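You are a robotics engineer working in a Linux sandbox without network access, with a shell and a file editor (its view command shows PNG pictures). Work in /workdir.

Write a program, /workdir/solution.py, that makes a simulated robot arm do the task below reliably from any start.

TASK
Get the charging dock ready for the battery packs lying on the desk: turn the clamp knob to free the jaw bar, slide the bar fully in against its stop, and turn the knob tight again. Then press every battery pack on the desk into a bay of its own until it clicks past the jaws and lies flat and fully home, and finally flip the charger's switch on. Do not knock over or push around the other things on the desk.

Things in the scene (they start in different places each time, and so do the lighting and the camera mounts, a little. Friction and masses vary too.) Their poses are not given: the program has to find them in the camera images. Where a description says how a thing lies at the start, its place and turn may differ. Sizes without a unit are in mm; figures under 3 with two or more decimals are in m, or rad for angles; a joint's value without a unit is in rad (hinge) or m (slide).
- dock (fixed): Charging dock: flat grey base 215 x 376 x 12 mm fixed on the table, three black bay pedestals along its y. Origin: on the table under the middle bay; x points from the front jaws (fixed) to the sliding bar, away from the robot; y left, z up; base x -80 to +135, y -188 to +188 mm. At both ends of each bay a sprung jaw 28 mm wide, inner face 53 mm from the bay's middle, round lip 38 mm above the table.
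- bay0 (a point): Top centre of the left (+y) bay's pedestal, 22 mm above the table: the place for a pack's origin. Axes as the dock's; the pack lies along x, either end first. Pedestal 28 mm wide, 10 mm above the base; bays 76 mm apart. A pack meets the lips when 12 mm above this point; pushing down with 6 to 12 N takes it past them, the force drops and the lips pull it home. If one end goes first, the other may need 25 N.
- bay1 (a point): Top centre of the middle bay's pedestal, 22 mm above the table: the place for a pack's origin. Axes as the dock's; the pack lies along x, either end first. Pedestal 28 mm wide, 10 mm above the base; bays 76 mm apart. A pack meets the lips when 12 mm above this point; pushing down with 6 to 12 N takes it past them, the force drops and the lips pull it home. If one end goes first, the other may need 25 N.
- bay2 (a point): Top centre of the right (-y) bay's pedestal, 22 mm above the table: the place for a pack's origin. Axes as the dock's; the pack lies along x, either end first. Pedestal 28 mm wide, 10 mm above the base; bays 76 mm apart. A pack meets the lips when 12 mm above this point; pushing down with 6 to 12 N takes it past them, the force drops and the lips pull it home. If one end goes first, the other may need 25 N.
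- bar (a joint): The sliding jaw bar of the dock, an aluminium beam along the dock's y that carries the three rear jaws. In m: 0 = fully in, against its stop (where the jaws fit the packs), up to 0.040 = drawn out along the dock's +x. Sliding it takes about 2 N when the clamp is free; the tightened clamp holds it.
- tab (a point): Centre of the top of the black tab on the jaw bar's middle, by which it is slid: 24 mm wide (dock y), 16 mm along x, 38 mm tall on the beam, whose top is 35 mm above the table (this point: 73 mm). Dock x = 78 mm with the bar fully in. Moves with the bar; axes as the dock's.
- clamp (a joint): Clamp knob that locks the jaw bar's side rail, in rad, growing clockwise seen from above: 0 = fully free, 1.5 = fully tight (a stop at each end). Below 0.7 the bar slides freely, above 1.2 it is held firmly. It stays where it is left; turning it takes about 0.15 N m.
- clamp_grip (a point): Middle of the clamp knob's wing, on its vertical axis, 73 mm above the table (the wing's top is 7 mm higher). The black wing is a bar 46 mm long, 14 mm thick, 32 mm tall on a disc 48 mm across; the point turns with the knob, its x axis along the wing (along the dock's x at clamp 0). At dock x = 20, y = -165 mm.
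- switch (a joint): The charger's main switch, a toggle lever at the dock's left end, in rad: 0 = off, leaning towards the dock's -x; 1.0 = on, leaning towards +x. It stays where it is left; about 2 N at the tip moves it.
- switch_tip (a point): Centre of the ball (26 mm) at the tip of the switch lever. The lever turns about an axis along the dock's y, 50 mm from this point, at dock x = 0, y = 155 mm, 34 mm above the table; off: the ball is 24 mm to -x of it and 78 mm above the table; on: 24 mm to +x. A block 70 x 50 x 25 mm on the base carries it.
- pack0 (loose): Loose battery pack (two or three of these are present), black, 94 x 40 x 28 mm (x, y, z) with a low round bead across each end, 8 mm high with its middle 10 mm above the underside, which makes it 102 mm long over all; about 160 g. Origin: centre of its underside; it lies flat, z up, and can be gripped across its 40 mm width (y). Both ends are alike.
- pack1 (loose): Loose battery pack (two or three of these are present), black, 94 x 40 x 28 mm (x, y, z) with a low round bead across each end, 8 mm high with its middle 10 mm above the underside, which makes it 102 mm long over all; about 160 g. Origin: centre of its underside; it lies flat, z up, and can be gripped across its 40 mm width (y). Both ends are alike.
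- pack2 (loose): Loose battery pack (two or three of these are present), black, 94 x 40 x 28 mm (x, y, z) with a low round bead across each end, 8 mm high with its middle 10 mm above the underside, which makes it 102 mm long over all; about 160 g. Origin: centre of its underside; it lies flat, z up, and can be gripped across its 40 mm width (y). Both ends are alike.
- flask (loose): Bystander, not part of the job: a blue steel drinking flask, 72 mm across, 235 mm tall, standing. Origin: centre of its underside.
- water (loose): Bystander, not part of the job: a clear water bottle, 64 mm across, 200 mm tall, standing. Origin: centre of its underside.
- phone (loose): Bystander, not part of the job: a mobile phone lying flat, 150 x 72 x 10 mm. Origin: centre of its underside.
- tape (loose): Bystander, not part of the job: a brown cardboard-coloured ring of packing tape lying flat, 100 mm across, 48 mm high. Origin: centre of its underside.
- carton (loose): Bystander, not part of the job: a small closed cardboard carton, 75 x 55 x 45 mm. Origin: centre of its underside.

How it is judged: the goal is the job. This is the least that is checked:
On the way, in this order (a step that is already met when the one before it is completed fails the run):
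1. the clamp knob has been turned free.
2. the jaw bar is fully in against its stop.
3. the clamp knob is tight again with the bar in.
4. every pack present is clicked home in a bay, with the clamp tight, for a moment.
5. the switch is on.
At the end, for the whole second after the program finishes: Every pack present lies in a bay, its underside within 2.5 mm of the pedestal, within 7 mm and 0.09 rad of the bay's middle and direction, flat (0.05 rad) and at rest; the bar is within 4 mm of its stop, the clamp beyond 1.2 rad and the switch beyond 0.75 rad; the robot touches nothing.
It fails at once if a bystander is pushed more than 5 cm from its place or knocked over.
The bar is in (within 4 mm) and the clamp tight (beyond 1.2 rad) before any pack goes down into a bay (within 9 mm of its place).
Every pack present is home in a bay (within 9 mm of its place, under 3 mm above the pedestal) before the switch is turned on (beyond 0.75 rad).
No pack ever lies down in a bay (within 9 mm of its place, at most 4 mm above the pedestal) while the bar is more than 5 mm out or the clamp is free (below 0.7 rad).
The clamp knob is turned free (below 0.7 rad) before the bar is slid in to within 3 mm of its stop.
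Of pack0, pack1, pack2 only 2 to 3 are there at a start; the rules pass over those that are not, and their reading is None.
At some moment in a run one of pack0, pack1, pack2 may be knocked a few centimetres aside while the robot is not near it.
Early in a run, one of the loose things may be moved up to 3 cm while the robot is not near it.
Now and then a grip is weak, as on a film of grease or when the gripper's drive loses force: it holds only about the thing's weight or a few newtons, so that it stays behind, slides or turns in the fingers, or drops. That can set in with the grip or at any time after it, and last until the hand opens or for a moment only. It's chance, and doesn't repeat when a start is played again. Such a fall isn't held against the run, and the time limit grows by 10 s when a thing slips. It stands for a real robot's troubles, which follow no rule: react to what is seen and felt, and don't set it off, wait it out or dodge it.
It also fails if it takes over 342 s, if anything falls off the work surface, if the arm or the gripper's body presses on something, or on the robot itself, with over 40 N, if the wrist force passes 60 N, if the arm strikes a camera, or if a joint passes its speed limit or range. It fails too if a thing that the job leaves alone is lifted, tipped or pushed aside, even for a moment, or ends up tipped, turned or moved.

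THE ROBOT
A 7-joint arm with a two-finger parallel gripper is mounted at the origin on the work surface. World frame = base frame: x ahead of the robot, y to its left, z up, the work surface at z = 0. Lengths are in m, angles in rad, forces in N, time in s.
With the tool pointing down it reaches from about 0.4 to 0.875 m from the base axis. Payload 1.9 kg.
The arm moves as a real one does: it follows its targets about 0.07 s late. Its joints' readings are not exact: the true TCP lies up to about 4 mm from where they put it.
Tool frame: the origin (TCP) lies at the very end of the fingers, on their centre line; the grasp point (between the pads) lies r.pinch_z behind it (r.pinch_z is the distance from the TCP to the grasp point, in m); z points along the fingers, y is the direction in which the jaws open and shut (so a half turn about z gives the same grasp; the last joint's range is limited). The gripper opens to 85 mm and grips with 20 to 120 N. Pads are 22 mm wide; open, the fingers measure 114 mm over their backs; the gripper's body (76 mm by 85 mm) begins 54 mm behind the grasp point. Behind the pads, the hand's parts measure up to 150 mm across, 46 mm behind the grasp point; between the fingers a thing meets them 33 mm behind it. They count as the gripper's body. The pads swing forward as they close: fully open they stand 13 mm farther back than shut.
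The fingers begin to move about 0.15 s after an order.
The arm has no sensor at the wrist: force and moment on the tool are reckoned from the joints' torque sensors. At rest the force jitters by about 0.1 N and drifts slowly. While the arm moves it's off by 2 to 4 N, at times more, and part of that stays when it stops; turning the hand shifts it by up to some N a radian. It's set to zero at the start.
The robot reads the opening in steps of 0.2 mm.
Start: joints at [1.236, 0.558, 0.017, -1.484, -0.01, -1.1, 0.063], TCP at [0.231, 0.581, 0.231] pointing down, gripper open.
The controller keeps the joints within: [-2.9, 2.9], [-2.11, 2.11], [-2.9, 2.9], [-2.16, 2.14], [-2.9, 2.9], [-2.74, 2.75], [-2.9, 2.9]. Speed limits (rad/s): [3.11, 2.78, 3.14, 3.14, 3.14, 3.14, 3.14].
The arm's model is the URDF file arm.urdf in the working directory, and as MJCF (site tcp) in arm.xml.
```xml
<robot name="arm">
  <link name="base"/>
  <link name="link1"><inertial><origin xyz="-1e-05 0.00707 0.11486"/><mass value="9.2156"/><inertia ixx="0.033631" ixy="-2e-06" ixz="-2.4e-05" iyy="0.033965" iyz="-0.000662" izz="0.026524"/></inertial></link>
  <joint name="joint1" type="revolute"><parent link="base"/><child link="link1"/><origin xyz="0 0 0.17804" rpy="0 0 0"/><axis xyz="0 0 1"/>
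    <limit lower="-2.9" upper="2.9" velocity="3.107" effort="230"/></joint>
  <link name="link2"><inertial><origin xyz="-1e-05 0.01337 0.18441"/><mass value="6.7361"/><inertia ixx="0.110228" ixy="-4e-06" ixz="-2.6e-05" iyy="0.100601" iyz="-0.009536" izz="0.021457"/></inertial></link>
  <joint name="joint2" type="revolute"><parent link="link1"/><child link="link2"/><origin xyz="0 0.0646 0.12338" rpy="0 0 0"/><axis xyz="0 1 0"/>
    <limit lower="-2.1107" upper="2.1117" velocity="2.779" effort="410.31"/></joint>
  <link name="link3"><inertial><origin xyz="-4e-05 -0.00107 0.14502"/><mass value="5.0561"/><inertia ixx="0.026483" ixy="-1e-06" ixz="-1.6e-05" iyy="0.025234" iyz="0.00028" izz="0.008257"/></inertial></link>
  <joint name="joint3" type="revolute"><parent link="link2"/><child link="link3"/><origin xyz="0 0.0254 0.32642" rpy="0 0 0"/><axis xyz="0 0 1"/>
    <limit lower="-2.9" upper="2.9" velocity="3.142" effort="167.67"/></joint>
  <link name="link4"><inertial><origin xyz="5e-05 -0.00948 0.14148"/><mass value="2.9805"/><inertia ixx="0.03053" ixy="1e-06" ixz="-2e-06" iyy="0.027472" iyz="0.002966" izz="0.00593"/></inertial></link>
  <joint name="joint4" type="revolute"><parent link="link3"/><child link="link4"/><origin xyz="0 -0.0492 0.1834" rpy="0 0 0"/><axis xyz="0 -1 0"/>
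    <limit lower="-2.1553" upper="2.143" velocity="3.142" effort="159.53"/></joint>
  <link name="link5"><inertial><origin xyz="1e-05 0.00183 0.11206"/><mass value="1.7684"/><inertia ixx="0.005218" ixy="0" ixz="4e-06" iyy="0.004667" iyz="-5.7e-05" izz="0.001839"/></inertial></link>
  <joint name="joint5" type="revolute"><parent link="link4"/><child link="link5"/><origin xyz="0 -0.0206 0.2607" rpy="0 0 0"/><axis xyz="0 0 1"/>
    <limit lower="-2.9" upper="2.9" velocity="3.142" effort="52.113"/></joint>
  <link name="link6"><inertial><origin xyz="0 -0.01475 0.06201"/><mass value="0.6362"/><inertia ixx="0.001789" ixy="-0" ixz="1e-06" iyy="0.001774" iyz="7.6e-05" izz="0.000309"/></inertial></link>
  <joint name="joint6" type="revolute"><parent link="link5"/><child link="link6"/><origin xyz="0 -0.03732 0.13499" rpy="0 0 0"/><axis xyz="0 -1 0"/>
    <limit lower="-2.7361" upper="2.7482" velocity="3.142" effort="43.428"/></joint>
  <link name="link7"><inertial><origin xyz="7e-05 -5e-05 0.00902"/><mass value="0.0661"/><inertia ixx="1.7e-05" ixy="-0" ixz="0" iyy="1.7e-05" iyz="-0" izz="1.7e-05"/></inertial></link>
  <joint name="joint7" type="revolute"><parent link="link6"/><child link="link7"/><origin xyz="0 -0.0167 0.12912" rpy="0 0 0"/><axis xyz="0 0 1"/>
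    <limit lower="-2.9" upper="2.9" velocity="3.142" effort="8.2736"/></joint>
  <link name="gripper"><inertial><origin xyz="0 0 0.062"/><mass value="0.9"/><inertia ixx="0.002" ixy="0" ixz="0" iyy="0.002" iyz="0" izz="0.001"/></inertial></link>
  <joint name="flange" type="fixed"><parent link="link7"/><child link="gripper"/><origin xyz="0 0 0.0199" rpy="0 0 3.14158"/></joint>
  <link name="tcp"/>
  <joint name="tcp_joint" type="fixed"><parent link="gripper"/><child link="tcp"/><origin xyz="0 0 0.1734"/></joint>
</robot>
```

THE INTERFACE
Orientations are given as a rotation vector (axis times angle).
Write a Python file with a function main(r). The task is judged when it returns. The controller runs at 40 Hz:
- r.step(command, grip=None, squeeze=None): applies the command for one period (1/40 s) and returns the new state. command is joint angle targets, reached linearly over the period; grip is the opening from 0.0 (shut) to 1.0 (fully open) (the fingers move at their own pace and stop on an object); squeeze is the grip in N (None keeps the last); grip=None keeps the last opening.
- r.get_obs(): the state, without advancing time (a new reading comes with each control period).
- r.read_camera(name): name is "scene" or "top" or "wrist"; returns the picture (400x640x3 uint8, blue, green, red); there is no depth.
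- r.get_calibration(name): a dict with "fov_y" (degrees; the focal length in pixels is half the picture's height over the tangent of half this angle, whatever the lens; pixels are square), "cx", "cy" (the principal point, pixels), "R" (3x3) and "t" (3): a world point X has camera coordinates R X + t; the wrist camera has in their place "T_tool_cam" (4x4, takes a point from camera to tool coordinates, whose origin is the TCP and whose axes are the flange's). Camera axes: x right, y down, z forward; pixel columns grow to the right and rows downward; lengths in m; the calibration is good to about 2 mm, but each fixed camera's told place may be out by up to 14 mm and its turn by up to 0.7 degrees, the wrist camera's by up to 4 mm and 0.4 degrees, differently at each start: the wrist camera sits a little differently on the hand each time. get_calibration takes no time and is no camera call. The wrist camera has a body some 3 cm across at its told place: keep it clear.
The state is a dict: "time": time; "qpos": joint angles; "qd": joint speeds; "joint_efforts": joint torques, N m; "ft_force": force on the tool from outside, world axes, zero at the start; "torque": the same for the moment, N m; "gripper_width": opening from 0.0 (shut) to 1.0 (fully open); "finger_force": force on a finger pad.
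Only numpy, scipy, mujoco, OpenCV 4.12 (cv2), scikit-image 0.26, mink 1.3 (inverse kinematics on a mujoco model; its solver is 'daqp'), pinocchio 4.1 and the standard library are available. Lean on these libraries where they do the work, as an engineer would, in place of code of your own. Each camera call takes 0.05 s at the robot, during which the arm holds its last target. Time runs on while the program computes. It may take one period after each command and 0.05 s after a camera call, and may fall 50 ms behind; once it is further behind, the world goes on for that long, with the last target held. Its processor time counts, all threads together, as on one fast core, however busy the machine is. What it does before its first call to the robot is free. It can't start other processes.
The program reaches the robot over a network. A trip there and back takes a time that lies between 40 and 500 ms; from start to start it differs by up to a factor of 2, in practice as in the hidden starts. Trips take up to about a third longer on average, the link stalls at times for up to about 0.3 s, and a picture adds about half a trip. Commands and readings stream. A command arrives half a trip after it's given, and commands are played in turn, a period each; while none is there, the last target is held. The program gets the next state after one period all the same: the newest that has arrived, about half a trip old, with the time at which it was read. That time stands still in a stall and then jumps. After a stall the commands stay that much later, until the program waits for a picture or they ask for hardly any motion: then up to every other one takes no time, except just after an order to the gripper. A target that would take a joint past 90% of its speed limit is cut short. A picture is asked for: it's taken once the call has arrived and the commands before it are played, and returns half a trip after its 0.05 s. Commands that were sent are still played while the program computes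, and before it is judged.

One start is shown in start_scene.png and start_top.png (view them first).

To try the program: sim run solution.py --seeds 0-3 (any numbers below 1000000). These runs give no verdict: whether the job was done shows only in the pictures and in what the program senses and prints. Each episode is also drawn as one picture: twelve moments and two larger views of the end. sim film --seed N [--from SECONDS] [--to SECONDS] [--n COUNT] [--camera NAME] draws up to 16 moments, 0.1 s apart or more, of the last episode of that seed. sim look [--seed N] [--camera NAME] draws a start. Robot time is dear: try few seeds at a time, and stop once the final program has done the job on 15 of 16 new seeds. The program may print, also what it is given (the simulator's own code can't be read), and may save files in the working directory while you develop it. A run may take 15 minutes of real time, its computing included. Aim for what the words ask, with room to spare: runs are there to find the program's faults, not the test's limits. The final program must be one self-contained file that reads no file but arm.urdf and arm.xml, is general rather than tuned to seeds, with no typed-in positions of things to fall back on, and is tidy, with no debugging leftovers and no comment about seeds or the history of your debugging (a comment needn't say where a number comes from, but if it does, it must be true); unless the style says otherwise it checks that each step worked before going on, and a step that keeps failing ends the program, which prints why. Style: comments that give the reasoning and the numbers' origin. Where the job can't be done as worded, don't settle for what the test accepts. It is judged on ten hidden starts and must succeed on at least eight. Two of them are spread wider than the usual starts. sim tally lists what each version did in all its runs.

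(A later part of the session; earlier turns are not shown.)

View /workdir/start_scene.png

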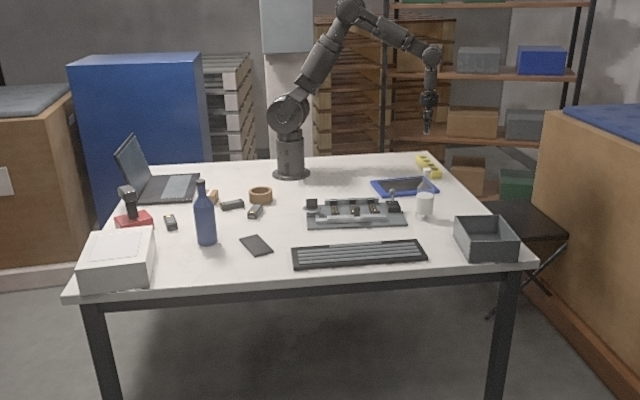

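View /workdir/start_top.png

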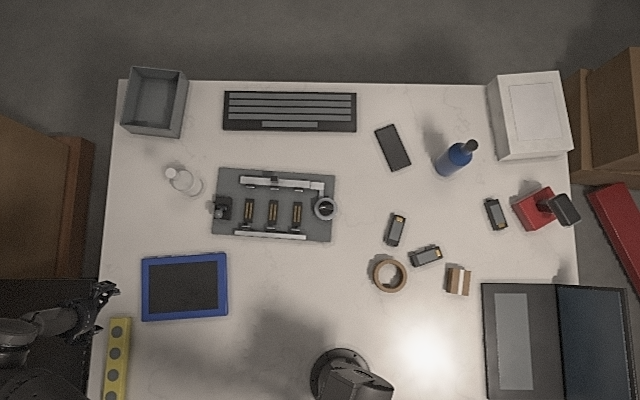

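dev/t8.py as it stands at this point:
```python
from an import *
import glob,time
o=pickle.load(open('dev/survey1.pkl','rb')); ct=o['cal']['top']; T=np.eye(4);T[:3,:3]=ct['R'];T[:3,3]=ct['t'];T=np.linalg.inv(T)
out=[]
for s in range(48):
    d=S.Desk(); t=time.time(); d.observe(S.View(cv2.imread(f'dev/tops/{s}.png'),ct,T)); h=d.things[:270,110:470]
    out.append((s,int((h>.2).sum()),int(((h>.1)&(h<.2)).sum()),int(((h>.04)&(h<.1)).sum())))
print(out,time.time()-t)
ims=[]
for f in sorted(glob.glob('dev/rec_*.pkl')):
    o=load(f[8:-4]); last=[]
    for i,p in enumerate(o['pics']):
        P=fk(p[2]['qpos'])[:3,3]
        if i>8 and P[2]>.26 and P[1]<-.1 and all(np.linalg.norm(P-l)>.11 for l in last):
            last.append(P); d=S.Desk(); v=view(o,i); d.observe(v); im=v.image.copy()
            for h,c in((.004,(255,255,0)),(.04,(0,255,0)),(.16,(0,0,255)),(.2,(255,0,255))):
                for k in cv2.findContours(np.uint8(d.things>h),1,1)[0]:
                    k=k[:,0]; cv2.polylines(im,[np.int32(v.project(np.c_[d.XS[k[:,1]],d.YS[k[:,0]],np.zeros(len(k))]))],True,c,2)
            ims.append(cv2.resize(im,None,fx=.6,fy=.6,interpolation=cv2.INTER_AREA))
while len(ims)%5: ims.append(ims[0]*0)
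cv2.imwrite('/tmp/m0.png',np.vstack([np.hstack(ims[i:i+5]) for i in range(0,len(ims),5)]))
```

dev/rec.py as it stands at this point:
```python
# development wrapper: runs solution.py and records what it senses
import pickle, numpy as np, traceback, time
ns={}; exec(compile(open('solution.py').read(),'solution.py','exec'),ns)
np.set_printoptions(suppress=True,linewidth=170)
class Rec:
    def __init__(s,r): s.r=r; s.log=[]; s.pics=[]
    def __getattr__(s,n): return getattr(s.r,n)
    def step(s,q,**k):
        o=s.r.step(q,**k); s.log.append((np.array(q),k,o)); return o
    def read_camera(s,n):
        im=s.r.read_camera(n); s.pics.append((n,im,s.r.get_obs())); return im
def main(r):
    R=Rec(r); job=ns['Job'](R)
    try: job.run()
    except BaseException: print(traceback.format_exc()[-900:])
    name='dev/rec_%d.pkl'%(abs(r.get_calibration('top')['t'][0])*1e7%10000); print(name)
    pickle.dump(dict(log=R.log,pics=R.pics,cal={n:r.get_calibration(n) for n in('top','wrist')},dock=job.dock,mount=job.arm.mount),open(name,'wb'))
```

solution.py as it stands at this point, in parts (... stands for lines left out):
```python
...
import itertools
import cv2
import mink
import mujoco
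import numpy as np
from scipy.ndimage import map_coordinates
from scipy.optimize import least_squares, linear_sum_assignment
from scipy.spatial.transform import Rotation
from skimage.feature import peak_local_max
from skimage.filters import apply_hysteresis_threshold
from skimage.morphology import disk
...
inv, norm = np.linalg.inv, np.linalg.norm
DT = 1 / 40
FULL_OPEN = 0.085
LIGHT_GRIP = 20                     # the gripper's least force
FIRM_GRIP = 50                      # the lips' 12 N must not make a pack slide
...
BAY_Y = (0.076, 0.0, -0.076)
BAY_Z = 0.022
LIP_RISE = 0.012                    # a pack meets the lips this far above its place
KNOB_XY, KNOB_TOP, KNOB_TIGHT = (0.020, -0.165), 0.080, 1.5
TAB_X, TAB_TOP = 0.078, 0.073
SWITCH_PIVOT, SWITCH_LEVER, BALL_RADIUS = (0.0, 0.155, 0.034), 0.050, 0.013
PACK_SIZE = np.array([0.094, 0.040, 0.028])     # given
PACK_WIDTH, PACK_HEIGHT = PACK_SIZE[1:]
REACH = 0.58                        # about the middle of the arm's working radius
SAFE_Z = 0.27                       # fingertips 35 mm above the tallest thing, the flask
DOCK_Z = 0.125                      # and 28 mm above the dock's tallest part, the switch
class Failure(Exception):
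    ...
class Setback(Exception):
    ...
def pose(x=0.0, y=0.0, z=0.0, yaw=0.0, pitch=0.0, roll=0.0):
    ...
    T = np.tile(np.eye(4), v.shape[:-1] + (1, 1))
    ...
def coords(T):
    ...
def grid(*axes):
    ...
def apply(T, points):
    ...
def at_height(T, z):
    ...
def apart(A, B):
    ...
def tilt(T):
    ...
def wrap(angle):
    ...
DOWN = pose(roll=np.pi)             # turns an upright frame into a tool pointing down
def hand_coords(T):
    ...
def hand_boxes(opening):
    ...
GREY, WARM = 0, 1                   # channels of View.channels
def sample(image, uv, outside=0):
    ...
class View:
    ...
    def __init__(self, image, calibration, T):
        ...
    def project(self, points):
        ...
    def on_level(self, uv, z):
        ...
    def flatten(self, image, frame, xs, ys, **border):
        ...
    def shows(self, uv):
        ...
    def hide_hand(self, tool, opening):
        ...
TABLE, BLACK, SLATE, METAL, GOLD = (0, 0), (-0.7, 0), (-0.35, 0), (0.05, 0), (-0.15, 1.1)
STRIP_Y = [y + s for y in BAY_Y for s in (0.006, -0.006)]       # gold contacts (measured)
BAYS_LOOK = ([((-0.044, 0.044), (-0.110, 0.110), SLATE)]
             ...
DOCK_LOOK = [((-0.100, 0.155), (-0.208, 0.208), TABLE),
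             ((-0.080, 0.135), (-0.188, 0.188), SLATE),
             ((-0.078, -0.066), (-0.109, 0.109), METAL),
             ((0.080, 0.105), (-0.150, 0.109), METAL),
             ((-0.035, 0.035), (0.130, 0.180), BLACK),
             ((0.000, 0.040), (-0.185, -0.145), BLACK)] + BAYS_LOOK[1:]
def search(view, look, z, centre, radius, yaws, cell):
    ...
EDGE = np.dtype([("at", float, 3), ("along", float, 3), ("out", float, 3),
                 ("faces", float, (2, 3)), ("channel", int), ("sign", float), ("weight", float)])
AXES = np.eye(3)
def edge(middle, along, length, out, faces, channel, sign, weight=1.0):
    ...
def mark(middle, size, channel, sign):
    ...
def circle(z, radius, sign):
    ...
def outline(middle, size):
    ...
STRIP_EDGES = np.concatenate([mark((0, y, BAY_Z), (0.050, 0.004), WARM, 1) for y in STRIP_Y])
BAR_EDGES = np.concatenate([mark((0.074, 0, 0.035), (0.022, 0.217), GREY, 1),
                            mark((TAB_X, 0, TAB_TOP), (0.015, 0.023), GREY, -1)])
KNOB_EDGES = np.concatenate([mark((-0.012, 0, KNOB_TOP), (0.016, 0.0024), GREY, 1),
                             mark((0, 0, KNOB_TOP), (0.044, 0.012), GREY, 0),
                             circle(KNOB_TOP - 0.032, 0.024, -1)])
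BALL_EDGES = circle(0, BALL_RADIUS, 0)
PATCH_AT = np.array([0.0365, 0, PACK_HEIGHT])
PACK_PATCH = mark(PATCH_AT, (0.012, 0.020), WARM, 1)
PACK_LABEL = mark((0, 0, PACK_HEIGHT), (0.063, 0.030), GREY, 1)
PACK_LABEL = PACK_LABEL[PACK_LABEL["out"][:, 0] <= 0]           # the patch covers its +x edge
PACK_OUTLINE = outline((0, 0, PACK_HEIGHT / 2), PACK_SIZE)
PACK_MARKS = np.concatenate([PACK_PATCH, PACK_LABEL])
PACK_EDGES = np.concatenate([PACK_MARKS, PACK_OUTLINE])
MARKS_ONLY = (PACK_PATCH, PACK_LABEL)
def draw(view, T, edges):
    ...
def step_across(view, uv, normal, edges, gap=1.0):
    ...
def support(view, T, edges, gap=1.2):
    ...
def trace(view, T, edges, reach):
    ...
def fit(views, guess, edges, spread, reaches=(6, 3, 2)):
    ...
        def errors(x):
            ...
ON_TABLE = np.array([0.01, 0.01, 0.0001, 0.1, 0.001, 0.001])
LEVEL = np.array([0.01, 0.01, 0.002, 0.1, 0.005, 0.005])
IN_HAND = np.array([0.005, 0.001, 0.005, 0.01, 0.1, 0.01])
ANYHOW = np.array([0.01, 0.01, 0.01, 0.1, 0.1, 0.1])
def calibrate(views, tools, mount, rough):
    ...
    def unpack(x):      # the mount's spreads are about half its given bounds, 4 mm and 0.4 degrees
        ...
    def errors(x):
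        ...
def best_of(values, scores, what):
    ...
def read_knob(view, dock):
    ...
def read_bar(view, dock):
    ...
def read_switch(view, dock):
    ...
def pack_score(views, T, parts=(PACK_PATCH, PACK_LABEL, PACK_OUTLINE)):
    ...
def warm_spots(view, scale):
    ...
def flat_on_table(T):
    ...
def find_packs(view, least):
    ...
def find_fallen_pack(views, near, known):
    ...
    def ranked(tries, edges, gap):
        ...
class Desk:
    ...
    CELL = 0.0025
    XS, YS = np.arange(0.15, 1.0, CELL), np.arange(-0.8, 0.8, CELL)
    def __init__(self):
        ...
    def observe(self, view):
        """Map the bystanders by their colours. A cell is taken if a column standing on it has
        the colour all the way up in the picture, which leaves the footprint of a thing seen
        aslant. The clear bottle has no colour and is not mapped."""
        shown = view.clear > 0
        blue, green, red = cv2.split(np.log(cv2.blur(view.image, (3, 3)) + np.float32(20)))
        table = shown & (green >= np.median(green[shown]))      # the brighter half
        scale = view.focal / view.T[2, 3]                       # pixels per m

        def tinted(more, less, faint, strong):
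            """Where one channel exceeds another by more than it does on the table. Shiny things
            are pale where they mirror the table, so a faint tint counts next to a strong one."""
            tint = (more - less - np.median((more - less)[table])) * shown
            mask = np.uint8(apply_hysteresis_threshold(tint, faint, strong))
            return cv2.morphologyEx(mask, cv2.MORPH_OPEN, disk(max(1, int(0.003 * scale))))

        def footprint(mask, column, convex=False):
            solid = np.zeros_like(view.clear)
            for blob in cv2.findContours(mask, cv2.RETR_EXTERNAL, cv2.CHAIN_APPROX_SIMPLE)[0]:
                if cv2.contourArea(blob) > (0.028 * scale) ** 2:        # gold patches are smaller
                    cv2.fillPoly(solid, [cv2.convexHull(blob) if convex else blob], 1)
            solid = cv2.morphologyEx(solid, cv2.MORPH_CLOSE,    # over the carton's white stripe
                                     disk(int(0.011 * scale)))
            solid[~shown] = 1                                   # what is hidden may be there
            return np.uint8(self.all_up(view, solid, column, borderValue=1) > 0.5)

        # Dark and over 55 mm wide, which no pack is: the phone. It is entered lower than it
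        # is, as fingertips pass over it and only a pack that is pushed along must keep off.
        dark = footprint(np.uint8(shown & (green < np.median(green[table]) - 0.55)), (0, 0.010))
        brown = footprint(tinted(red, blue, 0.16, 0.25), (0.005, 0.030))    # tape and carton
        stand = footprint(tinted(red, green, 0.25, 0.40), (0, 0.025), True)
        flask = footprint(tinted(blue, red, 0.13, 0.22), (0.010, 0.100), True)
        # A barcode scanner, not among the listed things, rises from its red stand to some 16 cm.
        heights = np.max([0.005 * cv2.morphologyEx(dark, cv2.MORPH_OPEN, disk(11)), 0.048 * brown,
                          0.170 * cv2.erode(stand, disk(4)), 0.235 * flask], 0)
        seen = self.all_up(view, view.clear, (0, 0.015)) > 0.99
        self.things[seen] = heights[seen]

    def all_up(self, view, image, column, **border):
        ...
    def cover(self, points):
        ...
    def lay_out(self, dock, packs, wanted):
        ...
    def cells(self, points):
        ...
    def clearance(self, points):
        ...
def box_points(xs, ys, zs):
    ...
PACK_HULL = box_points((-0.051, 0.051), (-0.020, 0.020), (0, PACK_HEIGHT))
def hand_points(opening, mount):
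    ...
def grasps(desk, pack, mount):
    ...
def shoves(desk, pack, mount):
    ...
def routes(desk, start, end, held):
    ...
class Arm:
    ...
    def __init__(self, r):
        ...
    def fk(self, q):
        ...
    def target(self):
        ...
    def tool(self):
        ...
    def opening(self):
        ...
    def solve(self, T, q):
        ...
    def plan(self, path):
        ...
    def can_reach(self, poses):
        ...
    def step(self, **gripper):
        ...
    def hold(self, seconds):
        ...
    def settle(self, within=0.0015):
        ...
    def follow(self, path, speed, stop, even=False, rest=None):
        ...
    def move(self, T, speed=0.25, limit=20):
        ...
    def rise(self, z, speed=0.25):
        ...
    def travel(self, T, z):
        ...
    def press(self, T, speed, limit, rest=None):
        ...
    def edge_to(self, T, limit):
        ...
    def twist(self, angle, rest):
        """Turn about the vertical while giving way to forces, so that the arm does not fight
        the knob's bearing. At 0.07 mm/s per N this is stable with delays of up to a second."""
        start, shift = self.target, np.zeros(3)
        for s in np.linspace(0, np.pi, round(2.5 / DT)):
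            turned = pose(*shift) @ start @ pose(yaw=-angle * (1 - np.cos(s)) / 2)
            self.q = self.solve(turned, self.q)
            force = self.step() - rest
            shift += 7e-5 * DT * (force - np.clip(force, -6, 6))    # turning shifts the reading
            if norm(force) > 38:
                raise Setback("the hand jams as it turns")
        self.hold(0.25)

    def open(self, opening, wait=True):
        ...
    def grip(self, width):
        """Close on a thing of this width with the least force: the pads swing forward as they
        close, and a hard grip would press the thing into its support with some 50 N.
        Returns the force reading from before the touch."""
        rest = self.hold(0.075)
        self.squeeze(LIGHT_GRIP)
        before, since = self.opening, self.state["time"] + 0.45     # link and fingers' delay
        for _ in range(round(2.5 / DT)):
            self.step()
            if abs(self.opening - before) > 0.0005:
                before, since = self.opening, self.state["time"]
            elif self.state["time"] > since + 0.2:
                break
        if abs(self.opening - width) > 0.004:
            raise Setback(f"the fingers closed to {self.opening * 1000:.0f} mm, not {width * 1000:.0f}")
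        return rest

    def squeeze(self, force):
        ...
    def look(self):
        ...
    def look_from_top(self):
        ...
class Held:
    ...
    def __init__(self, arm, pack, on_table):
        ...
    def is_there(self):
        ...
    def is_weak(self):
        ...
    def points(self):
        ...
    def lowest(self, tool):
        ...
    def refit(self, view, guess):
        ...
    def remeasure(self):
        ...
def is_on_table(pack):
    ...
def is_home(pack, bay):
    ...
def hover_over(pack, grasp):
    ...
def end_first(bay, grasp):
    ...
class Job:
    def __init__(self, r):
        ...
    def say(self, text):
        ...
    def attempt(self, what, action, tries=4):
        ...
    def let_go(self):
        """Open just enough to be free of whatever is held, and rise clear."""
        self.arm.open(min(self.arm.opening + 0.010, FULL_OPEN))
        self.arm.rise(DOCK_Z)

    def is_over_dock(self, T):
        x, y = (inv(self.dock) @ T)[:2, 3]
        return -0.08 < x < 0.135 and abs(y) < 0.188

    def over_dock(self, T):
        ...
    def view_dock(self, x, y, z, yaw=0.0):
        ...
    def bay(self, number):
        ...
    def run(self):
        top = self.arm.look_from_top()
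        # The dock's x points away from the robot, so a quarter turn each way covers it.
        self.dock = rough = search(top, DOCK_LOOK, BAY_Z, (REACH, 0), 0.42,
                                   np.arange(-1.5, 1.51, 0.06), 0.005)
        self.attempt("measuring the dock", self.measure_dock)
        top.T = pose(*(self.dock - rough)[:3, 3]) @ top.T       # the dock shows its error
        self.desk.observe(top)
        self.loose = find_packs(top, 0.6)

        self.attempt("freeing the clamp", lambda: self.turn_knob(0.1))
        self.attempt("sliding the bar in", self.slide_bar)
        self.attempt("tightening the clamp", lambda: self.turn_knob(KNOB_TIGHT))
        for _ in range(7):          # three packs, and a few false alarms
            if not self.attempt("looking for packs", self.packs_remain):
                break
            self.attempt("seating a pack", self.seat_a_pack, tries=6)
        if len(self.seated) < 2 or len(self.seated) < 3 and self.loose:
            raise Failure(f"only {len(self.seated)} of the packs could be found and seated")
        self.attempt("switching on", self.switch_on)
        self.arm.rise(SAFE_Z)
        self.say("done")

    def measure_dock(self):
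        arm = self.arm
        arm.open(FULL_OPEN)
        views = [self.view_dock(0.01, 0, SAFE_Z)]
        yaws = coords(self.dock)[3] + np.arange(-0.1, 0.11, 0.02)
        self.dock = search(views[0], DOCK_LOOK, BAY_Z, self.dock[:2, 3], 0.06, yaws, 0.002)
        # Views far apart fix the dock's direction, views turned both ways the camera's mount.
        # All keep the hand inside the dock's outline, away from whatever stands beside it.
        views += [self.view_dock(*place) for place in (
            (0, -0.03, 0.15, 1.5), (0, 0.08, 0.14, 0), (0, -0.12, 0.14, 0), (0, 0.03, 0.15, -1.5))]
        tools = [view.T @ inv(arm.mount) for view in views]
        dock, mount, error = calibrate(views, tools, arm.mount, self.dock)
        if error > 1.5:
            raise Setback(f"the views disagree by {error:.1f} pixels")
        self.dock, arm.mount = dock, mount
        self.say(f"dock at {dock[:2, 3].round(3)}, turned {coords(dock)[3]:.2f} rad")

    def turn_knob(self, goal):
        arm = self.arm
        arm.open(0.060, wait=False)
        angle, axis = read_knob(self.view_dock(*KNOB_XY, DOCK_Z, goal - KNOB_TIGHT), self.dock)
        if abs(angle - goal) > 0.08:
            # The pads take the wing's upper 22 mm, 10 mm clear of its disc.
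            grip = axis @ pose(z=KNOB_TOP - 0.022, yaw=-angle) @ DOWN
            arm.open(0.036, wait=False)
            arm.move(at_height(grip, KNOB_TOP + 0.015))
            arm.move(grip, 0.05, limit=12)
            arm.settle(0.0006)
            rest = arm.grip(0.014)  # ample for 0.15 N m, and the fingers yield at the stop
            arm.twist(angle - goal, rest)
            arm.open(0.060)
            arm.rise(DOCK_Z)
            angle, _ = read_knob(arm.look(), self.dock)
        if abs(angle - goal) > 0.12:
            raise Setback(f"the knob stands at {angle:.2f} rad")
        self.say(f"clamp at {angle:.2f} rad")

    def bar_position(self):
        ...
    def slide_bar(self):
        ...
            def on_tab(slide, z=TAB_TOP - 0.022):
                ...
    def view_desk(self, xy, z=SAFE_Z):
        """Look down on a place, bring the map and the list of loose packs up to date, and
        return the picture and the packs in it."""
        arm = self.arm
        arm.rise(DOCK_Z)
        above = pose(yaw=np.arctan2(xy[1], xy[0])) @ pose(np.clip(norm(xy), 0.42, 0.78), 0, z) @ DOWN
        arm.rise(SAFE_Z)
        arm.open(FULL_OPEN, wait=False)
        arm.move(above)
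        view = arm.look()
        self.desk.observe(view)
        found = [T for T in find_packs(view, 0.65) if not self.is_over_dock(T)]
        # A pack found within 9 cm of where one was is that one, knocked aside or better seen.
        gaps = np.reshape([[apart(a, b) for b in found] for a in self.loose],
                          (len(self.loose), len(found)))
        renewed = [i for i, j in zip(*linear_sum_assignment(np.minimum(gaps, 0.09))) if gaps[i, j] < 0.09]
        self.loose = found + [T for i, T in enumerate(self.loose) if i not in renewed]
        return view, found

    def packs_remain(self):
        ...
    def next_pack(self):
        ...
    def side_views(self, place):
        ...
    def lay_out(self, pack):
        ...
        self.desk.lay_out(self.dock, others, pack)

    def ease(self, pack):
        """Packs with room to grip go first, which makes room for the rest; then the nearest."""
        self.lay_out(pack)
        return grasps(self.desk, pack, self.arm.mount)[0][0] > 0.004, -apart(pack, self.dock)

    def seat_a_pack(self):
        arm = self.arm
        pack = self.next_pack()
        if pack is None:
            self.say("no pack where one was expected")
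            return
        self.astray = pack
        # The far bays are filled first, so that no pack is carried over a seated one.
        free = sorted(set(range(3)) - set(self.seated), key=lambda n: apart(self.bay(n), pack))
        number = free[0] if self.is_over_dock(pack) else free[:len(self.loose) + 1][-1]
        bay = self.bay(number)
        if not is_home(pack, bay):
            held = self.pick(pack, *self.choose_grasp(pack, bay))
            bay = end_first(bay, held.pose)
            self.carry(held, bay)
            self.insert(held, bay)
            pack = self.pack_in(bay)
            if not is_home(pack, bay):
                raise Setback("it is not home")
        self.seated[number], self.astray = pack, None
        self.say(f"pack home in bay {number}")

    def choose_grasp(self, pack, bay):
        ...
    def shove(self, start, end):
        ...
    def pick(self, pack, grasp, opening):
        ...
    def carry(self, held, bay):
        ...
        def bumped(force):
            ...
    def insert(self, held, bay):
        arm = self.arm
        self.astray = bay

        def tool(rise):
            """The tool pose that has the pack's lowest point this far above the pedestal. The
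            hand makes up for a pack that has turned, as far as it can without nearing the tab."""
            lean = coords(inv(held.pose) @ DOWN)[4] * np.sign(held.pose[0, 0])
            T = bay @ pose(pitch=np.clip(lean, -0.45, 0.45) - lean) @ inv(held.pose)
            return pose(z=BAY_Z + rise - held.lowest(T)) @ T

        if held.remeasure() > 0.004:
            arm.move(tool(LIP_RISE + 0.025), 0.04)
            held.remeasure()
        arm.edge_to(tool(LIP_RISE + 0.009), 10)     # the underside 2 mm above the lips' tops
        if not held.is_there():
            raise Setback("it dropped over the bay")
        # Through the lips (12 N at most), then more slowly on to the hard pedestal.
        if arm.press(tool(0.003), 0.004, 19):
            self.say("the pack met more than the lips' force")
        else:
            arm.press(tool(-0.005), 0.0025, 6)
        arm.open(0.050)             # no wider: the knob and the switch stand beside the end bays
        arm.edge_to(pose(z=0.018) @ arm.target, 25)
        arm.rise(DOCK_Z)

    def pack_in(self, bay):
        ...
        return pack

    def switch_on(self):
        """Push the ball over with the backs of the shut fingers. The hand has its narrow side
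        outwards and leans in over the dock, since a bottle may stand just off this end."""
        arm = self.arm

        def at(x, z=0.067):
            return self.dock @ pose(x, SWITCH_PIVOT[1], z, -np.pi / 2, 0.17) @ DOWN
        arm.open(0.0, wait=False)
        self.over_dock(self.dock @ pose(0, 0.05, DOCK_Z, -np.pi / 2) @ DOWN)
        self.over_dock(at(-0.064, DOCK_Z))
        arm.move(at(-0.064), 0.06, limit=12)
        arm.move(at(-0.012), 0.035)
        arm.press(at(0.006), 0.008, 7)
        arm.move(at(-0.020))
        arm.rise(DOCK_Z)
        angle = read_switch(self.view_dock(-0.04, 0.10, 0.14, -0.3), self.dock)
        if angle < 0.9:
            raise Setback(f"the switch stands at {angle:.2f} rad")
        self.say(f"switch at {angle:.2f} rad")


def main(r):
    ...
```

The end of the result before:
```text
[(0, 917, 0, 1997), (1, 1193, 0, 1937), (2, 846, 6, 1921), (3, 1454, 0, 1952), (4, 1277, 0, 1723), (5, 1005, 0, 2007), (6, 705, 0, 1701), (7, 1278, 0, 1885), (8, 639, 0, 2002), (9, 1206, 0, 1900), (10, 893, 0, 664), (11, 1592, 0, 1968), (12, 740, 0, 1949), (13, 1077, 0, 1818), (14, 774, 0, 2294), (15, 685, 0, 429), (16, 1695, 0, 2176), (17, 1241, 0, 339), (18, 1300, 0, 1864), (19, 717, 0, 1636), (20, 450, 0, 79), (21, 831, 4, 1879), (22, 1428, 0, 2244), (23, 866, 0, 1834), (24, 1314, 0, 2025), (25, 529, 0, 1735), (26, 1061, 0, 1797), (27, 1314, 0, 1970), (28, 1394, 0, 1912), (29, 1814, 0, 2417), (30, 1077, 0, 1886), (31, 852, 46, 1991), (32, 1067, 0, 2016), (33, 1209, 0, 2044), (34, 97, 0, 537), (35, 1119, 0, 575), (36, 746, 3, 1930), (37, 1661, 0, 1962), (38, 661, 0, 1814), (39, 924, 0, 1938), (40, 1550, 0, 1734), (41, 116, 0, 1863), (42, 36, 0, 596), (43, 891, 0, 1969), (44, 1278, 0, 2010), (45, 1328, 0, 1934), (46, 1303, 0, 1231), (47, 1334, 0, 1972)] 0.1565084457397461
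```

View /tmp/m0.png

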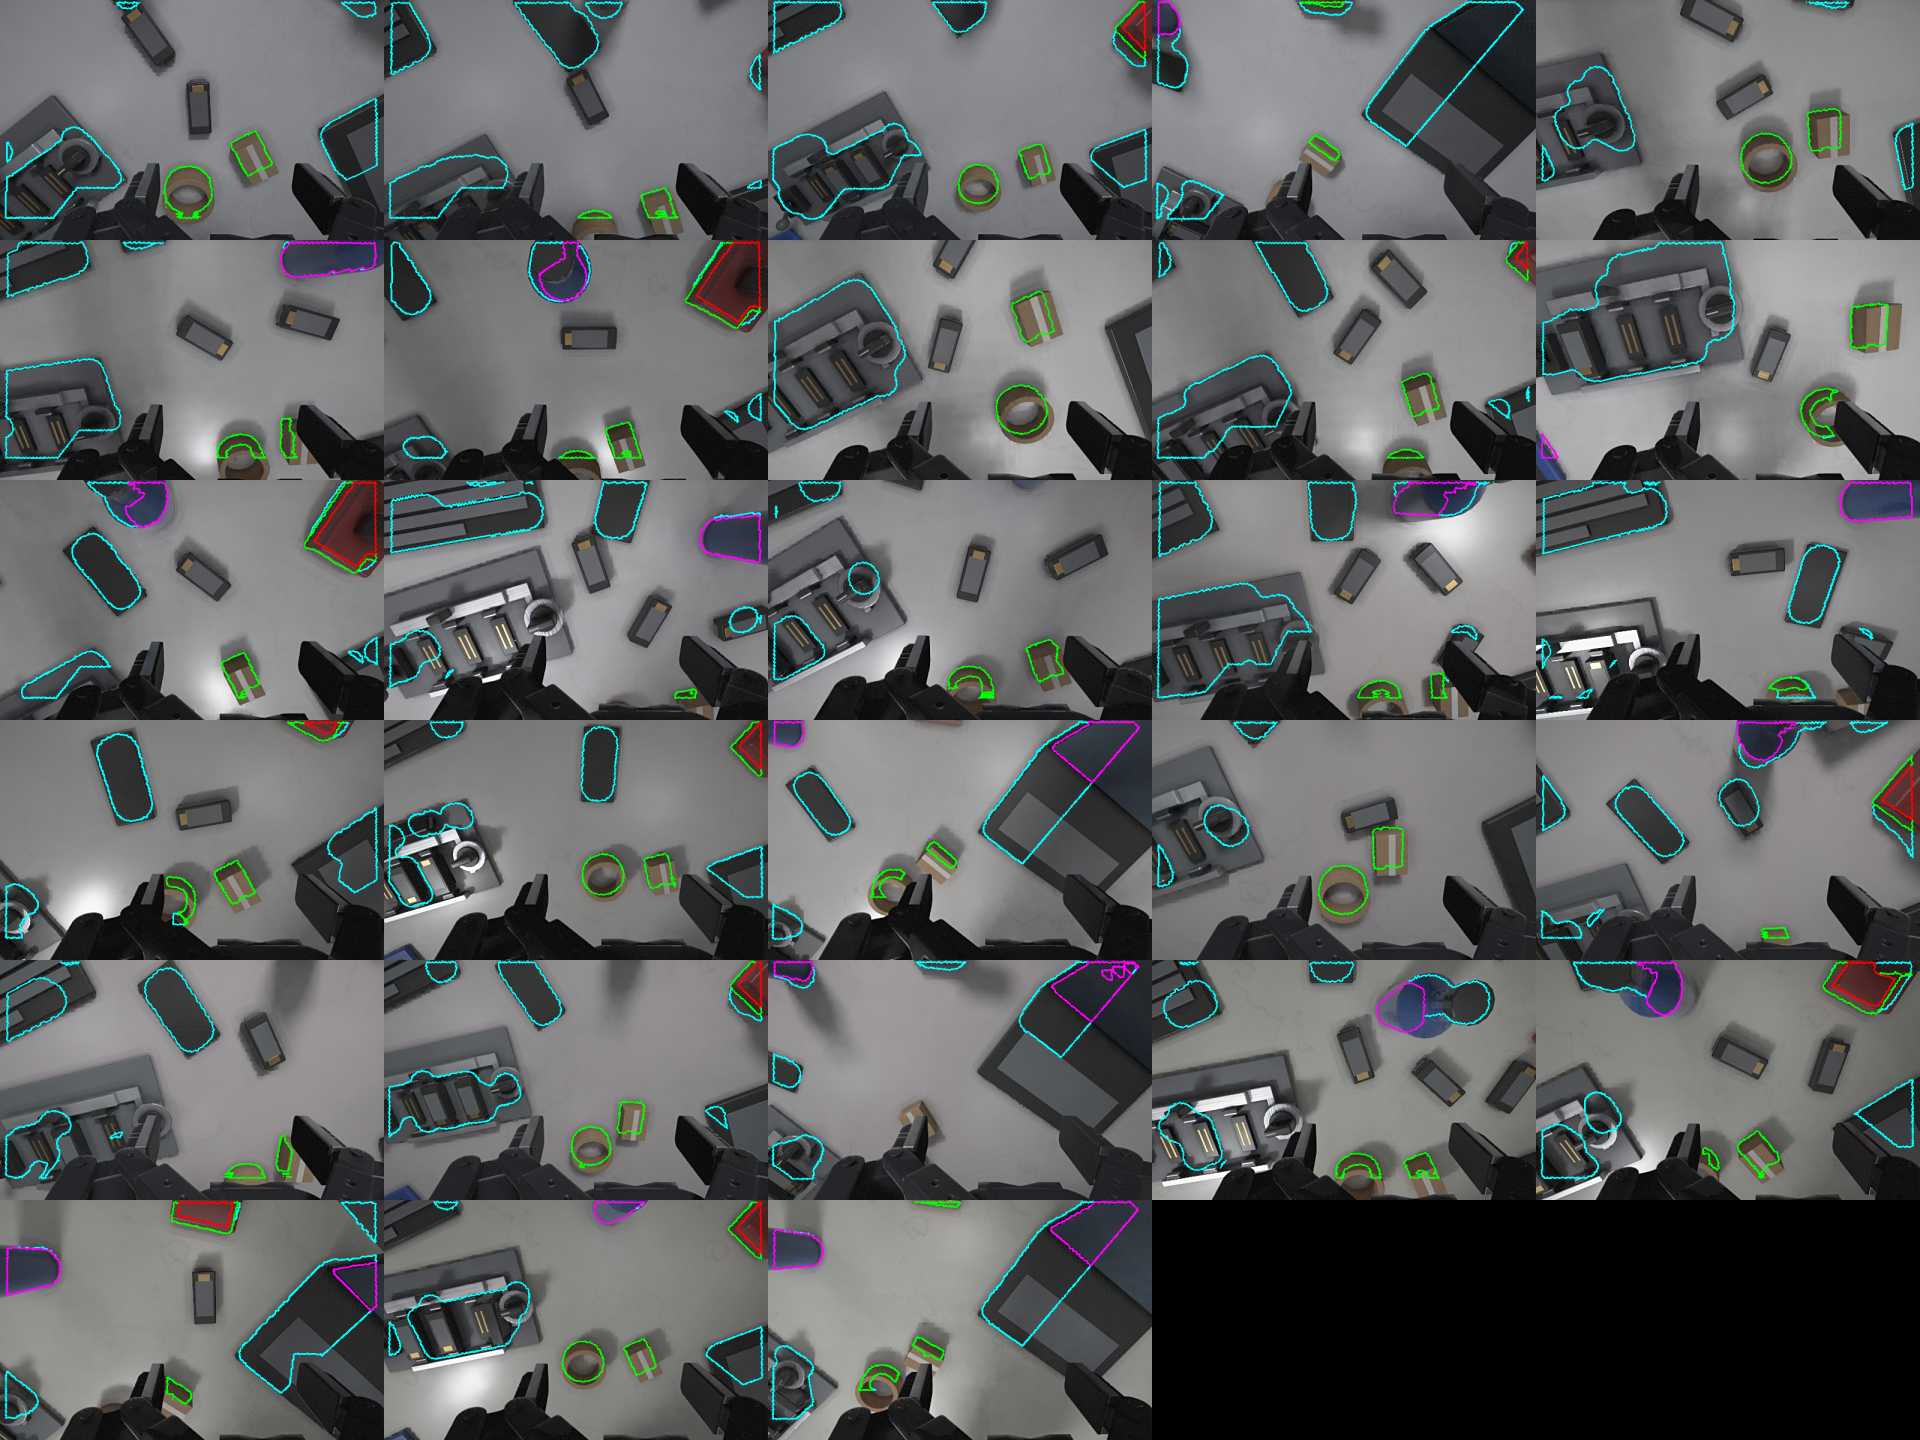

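```bash
cd /workdir; python - <<'E'
exec(open('dev/ed.py').read())
rep("tinted(red, blue, 0.16, 0.25)","tinted(red, blue, 0.12, 0.20)")
rep("tinted(blue, red, 0.13, 0.22)","tinted(blue, red, 0.12, 0.20)")
rep('''        # A barcode scanner''','''        _, _, stats, middles = cv2.connectedComponentsWithStats(flask)
        for middle in middles[1:][stats[1:, cv2.CC_STAT_AREA] > 30]:    # its cap may hide a part
            cv2.circle(flask, np.int32(middle), int(0.033 / self.CELL), 1, -1)
        # A barcode scanner''')
rep('''        seen = self.all_up(view, view.clear, (0, 0.015)) > 0.99''','''        # At the picture's rim too little of a thing may show to be recognised.
        inner = cv2.erode(view.clear, np.ones((25, 25)), borderValue=0)
        seen = self.all_up(view, inner, (0, 0.015)) > 0.99''')
# tidying, and no crossing of the last joint's stop after a bump
rep('''        arm.rise(DOCK_Z)
        above = pose(yaw=np.arctan2(xy[1], xy[0])) @ pose(np.clip(norm(xy), 0.42, 0.78), 0, z) @ DOWN
        arm.rise(SAFE_Z)
        arm.open(FULL_OPEN, wait=False)
        arm.move(above)
''','''        arm.rise(SAFE_Z)
        arm.open(FULL_OPEN, wait=False)
        radius = np.clip(norm(xy), 0.42, 0.78)      # what the arm reaches with ease up here
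        arm.move(pose(yaw=np.arctan2(xy[1], xy[0])) @ pose(radius, 0, z) @ DOWN)
''')
rep('''        renewed = [i for i, j in zip(*linear_sum_assignment(np.minimum(gaps, 0.09))) if gaps[i, j] < 0.09]''','''        pairs = zip(*linear_sum_assignment(np.minimum(gaps, 0.09)))
        renewed = [i for i, j in pairs if gaps[i, j] < 0.09]''')
rep('''the knob's bearing. At 0.07 mm/s per N this is stable with delays of up to a second."""''','''the knob's bearing. It gives only 0.07 mm/s per N, to stay stable despite the delay."""''')
rep('''        # Through the lips (12 N at most), then more slowly on to the hard pedestal.
        if arm.press(tool(0.003), 0.004, 19):
            self.say("the pack met more than the lips' force")
        else:
''','''        # Through the lips (given 12 N, read as up to 15), then more slowly on to the hard
        # pedestal. More force means that it is caught, which the check by eye will show.
        if not arm.press(tool(0.003), 0.004, 19):
''')
rep('''    def seat_a_pack(self):
        arm = self.arm
''','''    def seat_a_pack(self):
''')
rep('''        self.arm.open(min(self.arm.opening + 0.010, FULL_OPEN))
        self.arm.rise(DOCK_Z)
''','''        arm = self.arm
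        if arm.state["finger_force"] > 1:
            arm.open(min(arm.opening + 0.010, FULL_OPEN))
        if arm.target[2, 3] < 0.045:                # still down among the neighbours
            arm.edge_to(at_height(arm.target, 0.05), 45)
        arm.rise(DOCK_Z)
''')
rep("        if len(self.seated) < 2 or len(self.seated) < 3 and self.loose:\n            raise Failure(f\"only {len(self.seated)} of the packs could be found and seated\")",
"        else:\n            raise Failure(\"packs keep turning up that cannot be seated\")\n        if len(self.seated) < 2:\n            raise Failure(\"fewer than two packs were found\")")
rep('''        def at(x, z=0.067):
''','''        def at(x, z=0.067):         # the tips 11 mm below the ball's centre at its lowest
''')
rep('''        arm.move(at(-0.064), 0.06, limit=12)
        arm.move(at(-0.012), 0.035)
        arm.press(at(0.006), 0.008, 7)
''','''        # The ball's near side goes from x = -37 to +11 mm, and a finger is up to 14.5 mm thick.
        arm.move(at(-0.064), 0.06, limit=12)
        arm.move(at(-0.012), 0.035)
        arm.press(at(0.006), 0.006, 7)
''')
rep('''            raise Setback(f"the fingers closed to {self.opening * 1000:.0f} mm, not {width * 1000:.0f}")''','''            raise Setback(f"the grip missed: the fingers are {self.opening * 1000:.0f} mm apart")''')
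save()
E
python dev/t8.py; awk 'length>100' solution.py; time sim run dev/rec.py --seeds 18,0,7,8
```

```text
[(0, 941, 0, 2172), (1, 1207, 0, 2532), (2, 889, 6, 2657), (3, 1481, 0, 2550), (4, 1333, 0, 1910), (5, 1049, 0, 2628), (6, 754, 0, 1887), (7, 1293, 0, 2494), (8, 753, 0, 2174), (9, 1239, 0, 2590), (10, 920, 0, 2408), (11, 1634, 0, 2123), (12, 803, 0, 2706), (13, 1123, 0, 2143), (14, 812, 0, 2641), (15, 1124, 0, 1893), (16, 1731, 0, 2637), (17, 1280, 0, 1941), (18, 1323, 0, 2442), (19, 764, 0, 1925), (20, 599, 0, 635), (21, 866, 4, 2148), (22, 1466, 0, 2723), (23, 909, 0, 2442), (24, 1396, 0, 2693), (25, 991, 0, 2244), (26, 1103, 0, 1953), (27, 1344, 0, 2539), (28, 1487, 0, 2124), (29, 1838, 0, 2789), (30, 1114, 0, 2495), (31, 874, 46, 2167), (32, 1098, 0, 2328), (33, 1229, 0, 2661), (34, 139, 0, 2071), (35, 1200, 0, 1989), (36, 782, 3, 2142), (37, 1708, 0, 2257), (38, 1224, 0, 2459), (39, 963, 0, 2607), (40, 1603, 0, 1984), (41, 558, 0, 2031), (42, 529, 0, 1986), (43, 914, 0, 2587), (44, 1296, 0, 2642), (45, 1366, 0, 2391), (46, 1334, 0, 2348), (47, 1370, 0, 2630)] 0.14084863662719727
    return lambda P: ((view.project(apply(P, edges["at"])) - seen) * normal).sum(1) * edges["weight"]
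            tools = pack @ pose(slide - way * 0.058, 0, 0.017, 0, -way * lean) @ pose(yaw=yaw) @ DOWN
            pack = self.refit(view, arm.tool @ DOWN @ pose(x, 0, z, np.pi * round(yaw / np.pi), pitch))
            return [self.view_dock(x, np.clip(y + side, -0.16, 0.10), 0.19) for side in (0.06, -0.11)]
seed 18: ran (212.87 s, 4.37 s of it while the program computed)
  peaks (forces smoothed over 0.04 s; joint_speed as a share of its limit): {'wrist_N': 16.28, 'joint_speed': 0.62}
  printed:
      13.5 s  dock at [0.524 0.208], turned -0.17 rad
      23.6 s  clamp at 0.09 rad
      36.8 s  bar at 0.2 mm
      46.3 s  clamp at 1.54 rad
      50.0 s  pack at [ 0.463 -0.198  0.   ], 38 mm of room for the hand
      79.0 s  pack home in bay 0
      82.2 s  pack at [ 0.602 -0.197  0.   ], 91 mm of room for the hand
     114.0 s  pack home in bay 1
     117.6 s  pack at [ 0.573 -0.373  0.   ], 12 mm of room for the hand
     128.6 s  seating a pack: the grip is weak, so it was let go
     138.6 s  pack at [ 0.571 -0.371  0.   ], 12 mm of room for the hand
     149.7 s  seating a pack: the grip is weak, so it was let go
     160.2 s  pack at [ 0.571 -0.371  0.   ], 12 mm of room for the hand
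     198.1 s  pack home in bay 2
     210.4 s  switch at 1.00 rad
     211.3 s  done
    dev/rec_2921.pkl
seed 0: ran (210.72 s, 2.94 s of it while the program computed)
  peaks (forces smoothed over 0.04 s; joint_speed as a share of its limit): {'wrist_N': 23.43, 'joint_speed': 0.58}
  printed:
      13.4 s  dock at [0.574 0.086], turned -0.20 rad
      24.4 s  clamp at 0.13 rad
      39.8 s  bar at 0.4 mm
      49.9 s  clamp at 1.45 rad
      53.6 s  pack at [ 0.621 -0.244  0.   ], 17 mm of room for the hand
      98.8 s  pack home in bay 0
     102.2 s  pack at [ 0.518 -0.367  0.   ], 38 mm of room for the hand
     147.5 s  pack home in bay 1
     151.2 s  pack at [ 0.411 -0.487  0.   ], 19 mm of room for the hand
     195.3 s  pack home in bay 2
     208.3 s  switch at 1.00 rad
     209.1 s  done
    dev/rec_7955.pkl
seed 7: ran (195.62 s, 2.77 s of it while the program computed)
  peaks (forces smoothed over 0.04 s; joint_speed as a share of its limit): {'wrist_N': 25.91, 'joint_speed': 0.58}
  printed:
      13.9 s  dock at [0.571 0.086], turned -0.11 rad
      24.7 s  clamp at 0.14 rad
      38.3 s  bar at 0.2 mm
      48.9 s  clamp at 1.52 rad
      52.3 s  pack at [ 0.456 -0.255  0.   ], 43 mm of room for the hand
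      81.3 s  pack home in bay 0
      84.7 s  pack at [ 0.584 -0.372  0.   ], 19 mm of room for the hand
     131.8 s  pack home in bay 1
     135.0 s  pack at [ 0.495 -0.381  0.   ], 95 mm of room for the hand
     180.3 s  pack home in bay 2
     193.1 s  switch at 0.99 rad
     194.0 s  done
    dev/rec_7105.pkl
seed 8: ran (193.87 s, 2.92 s of it while the program computed)
  peaks (forces smoothed over 0.04 s; joint_speed as a share of its limit): {'wrist_N': 22.19, 'joint_speed': 0.58}
  printed:
      14.1 s  dock at [0.55  0.109], turned 0.11 rad
      25.2 s  clamp at 0.13 rad
      38.5 s  bar at 0.6 mm
      48.7 s  clamp at 1.48 rad
      52.1 s  pack at [ 0.469 -0.175  0.   ], 16 mm of room for the hand
      80.7 s  pack home in bay 0
      83.8 s  pack at [ 0.487 -0.257  0.   ], 41 mm of room for the hand
     128.4 s  pack home in bay 1
     131.9 s  pack at [ 0.453 -0.389  0.   ], 61 mm of room for the hand
     178.6 s  pack home in bay 2
     191.4 s  switch at 1.01 rad
     192.3 s  done
    dev/rec_6551.pkl
seed 0 drawn, picture: /workdir/pics/film_18_0.png
seed 7 drawn, picture: /workdir/pics/film_18_7.png
seed 8 drawn, picture: /workdir/pics/film_18_8.png
seed 18 drawn, picture: /workdir/pics/film_18_18.png
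4 run

real	5m56.050s
user	0m0.026s
sys	0m0.025s
```

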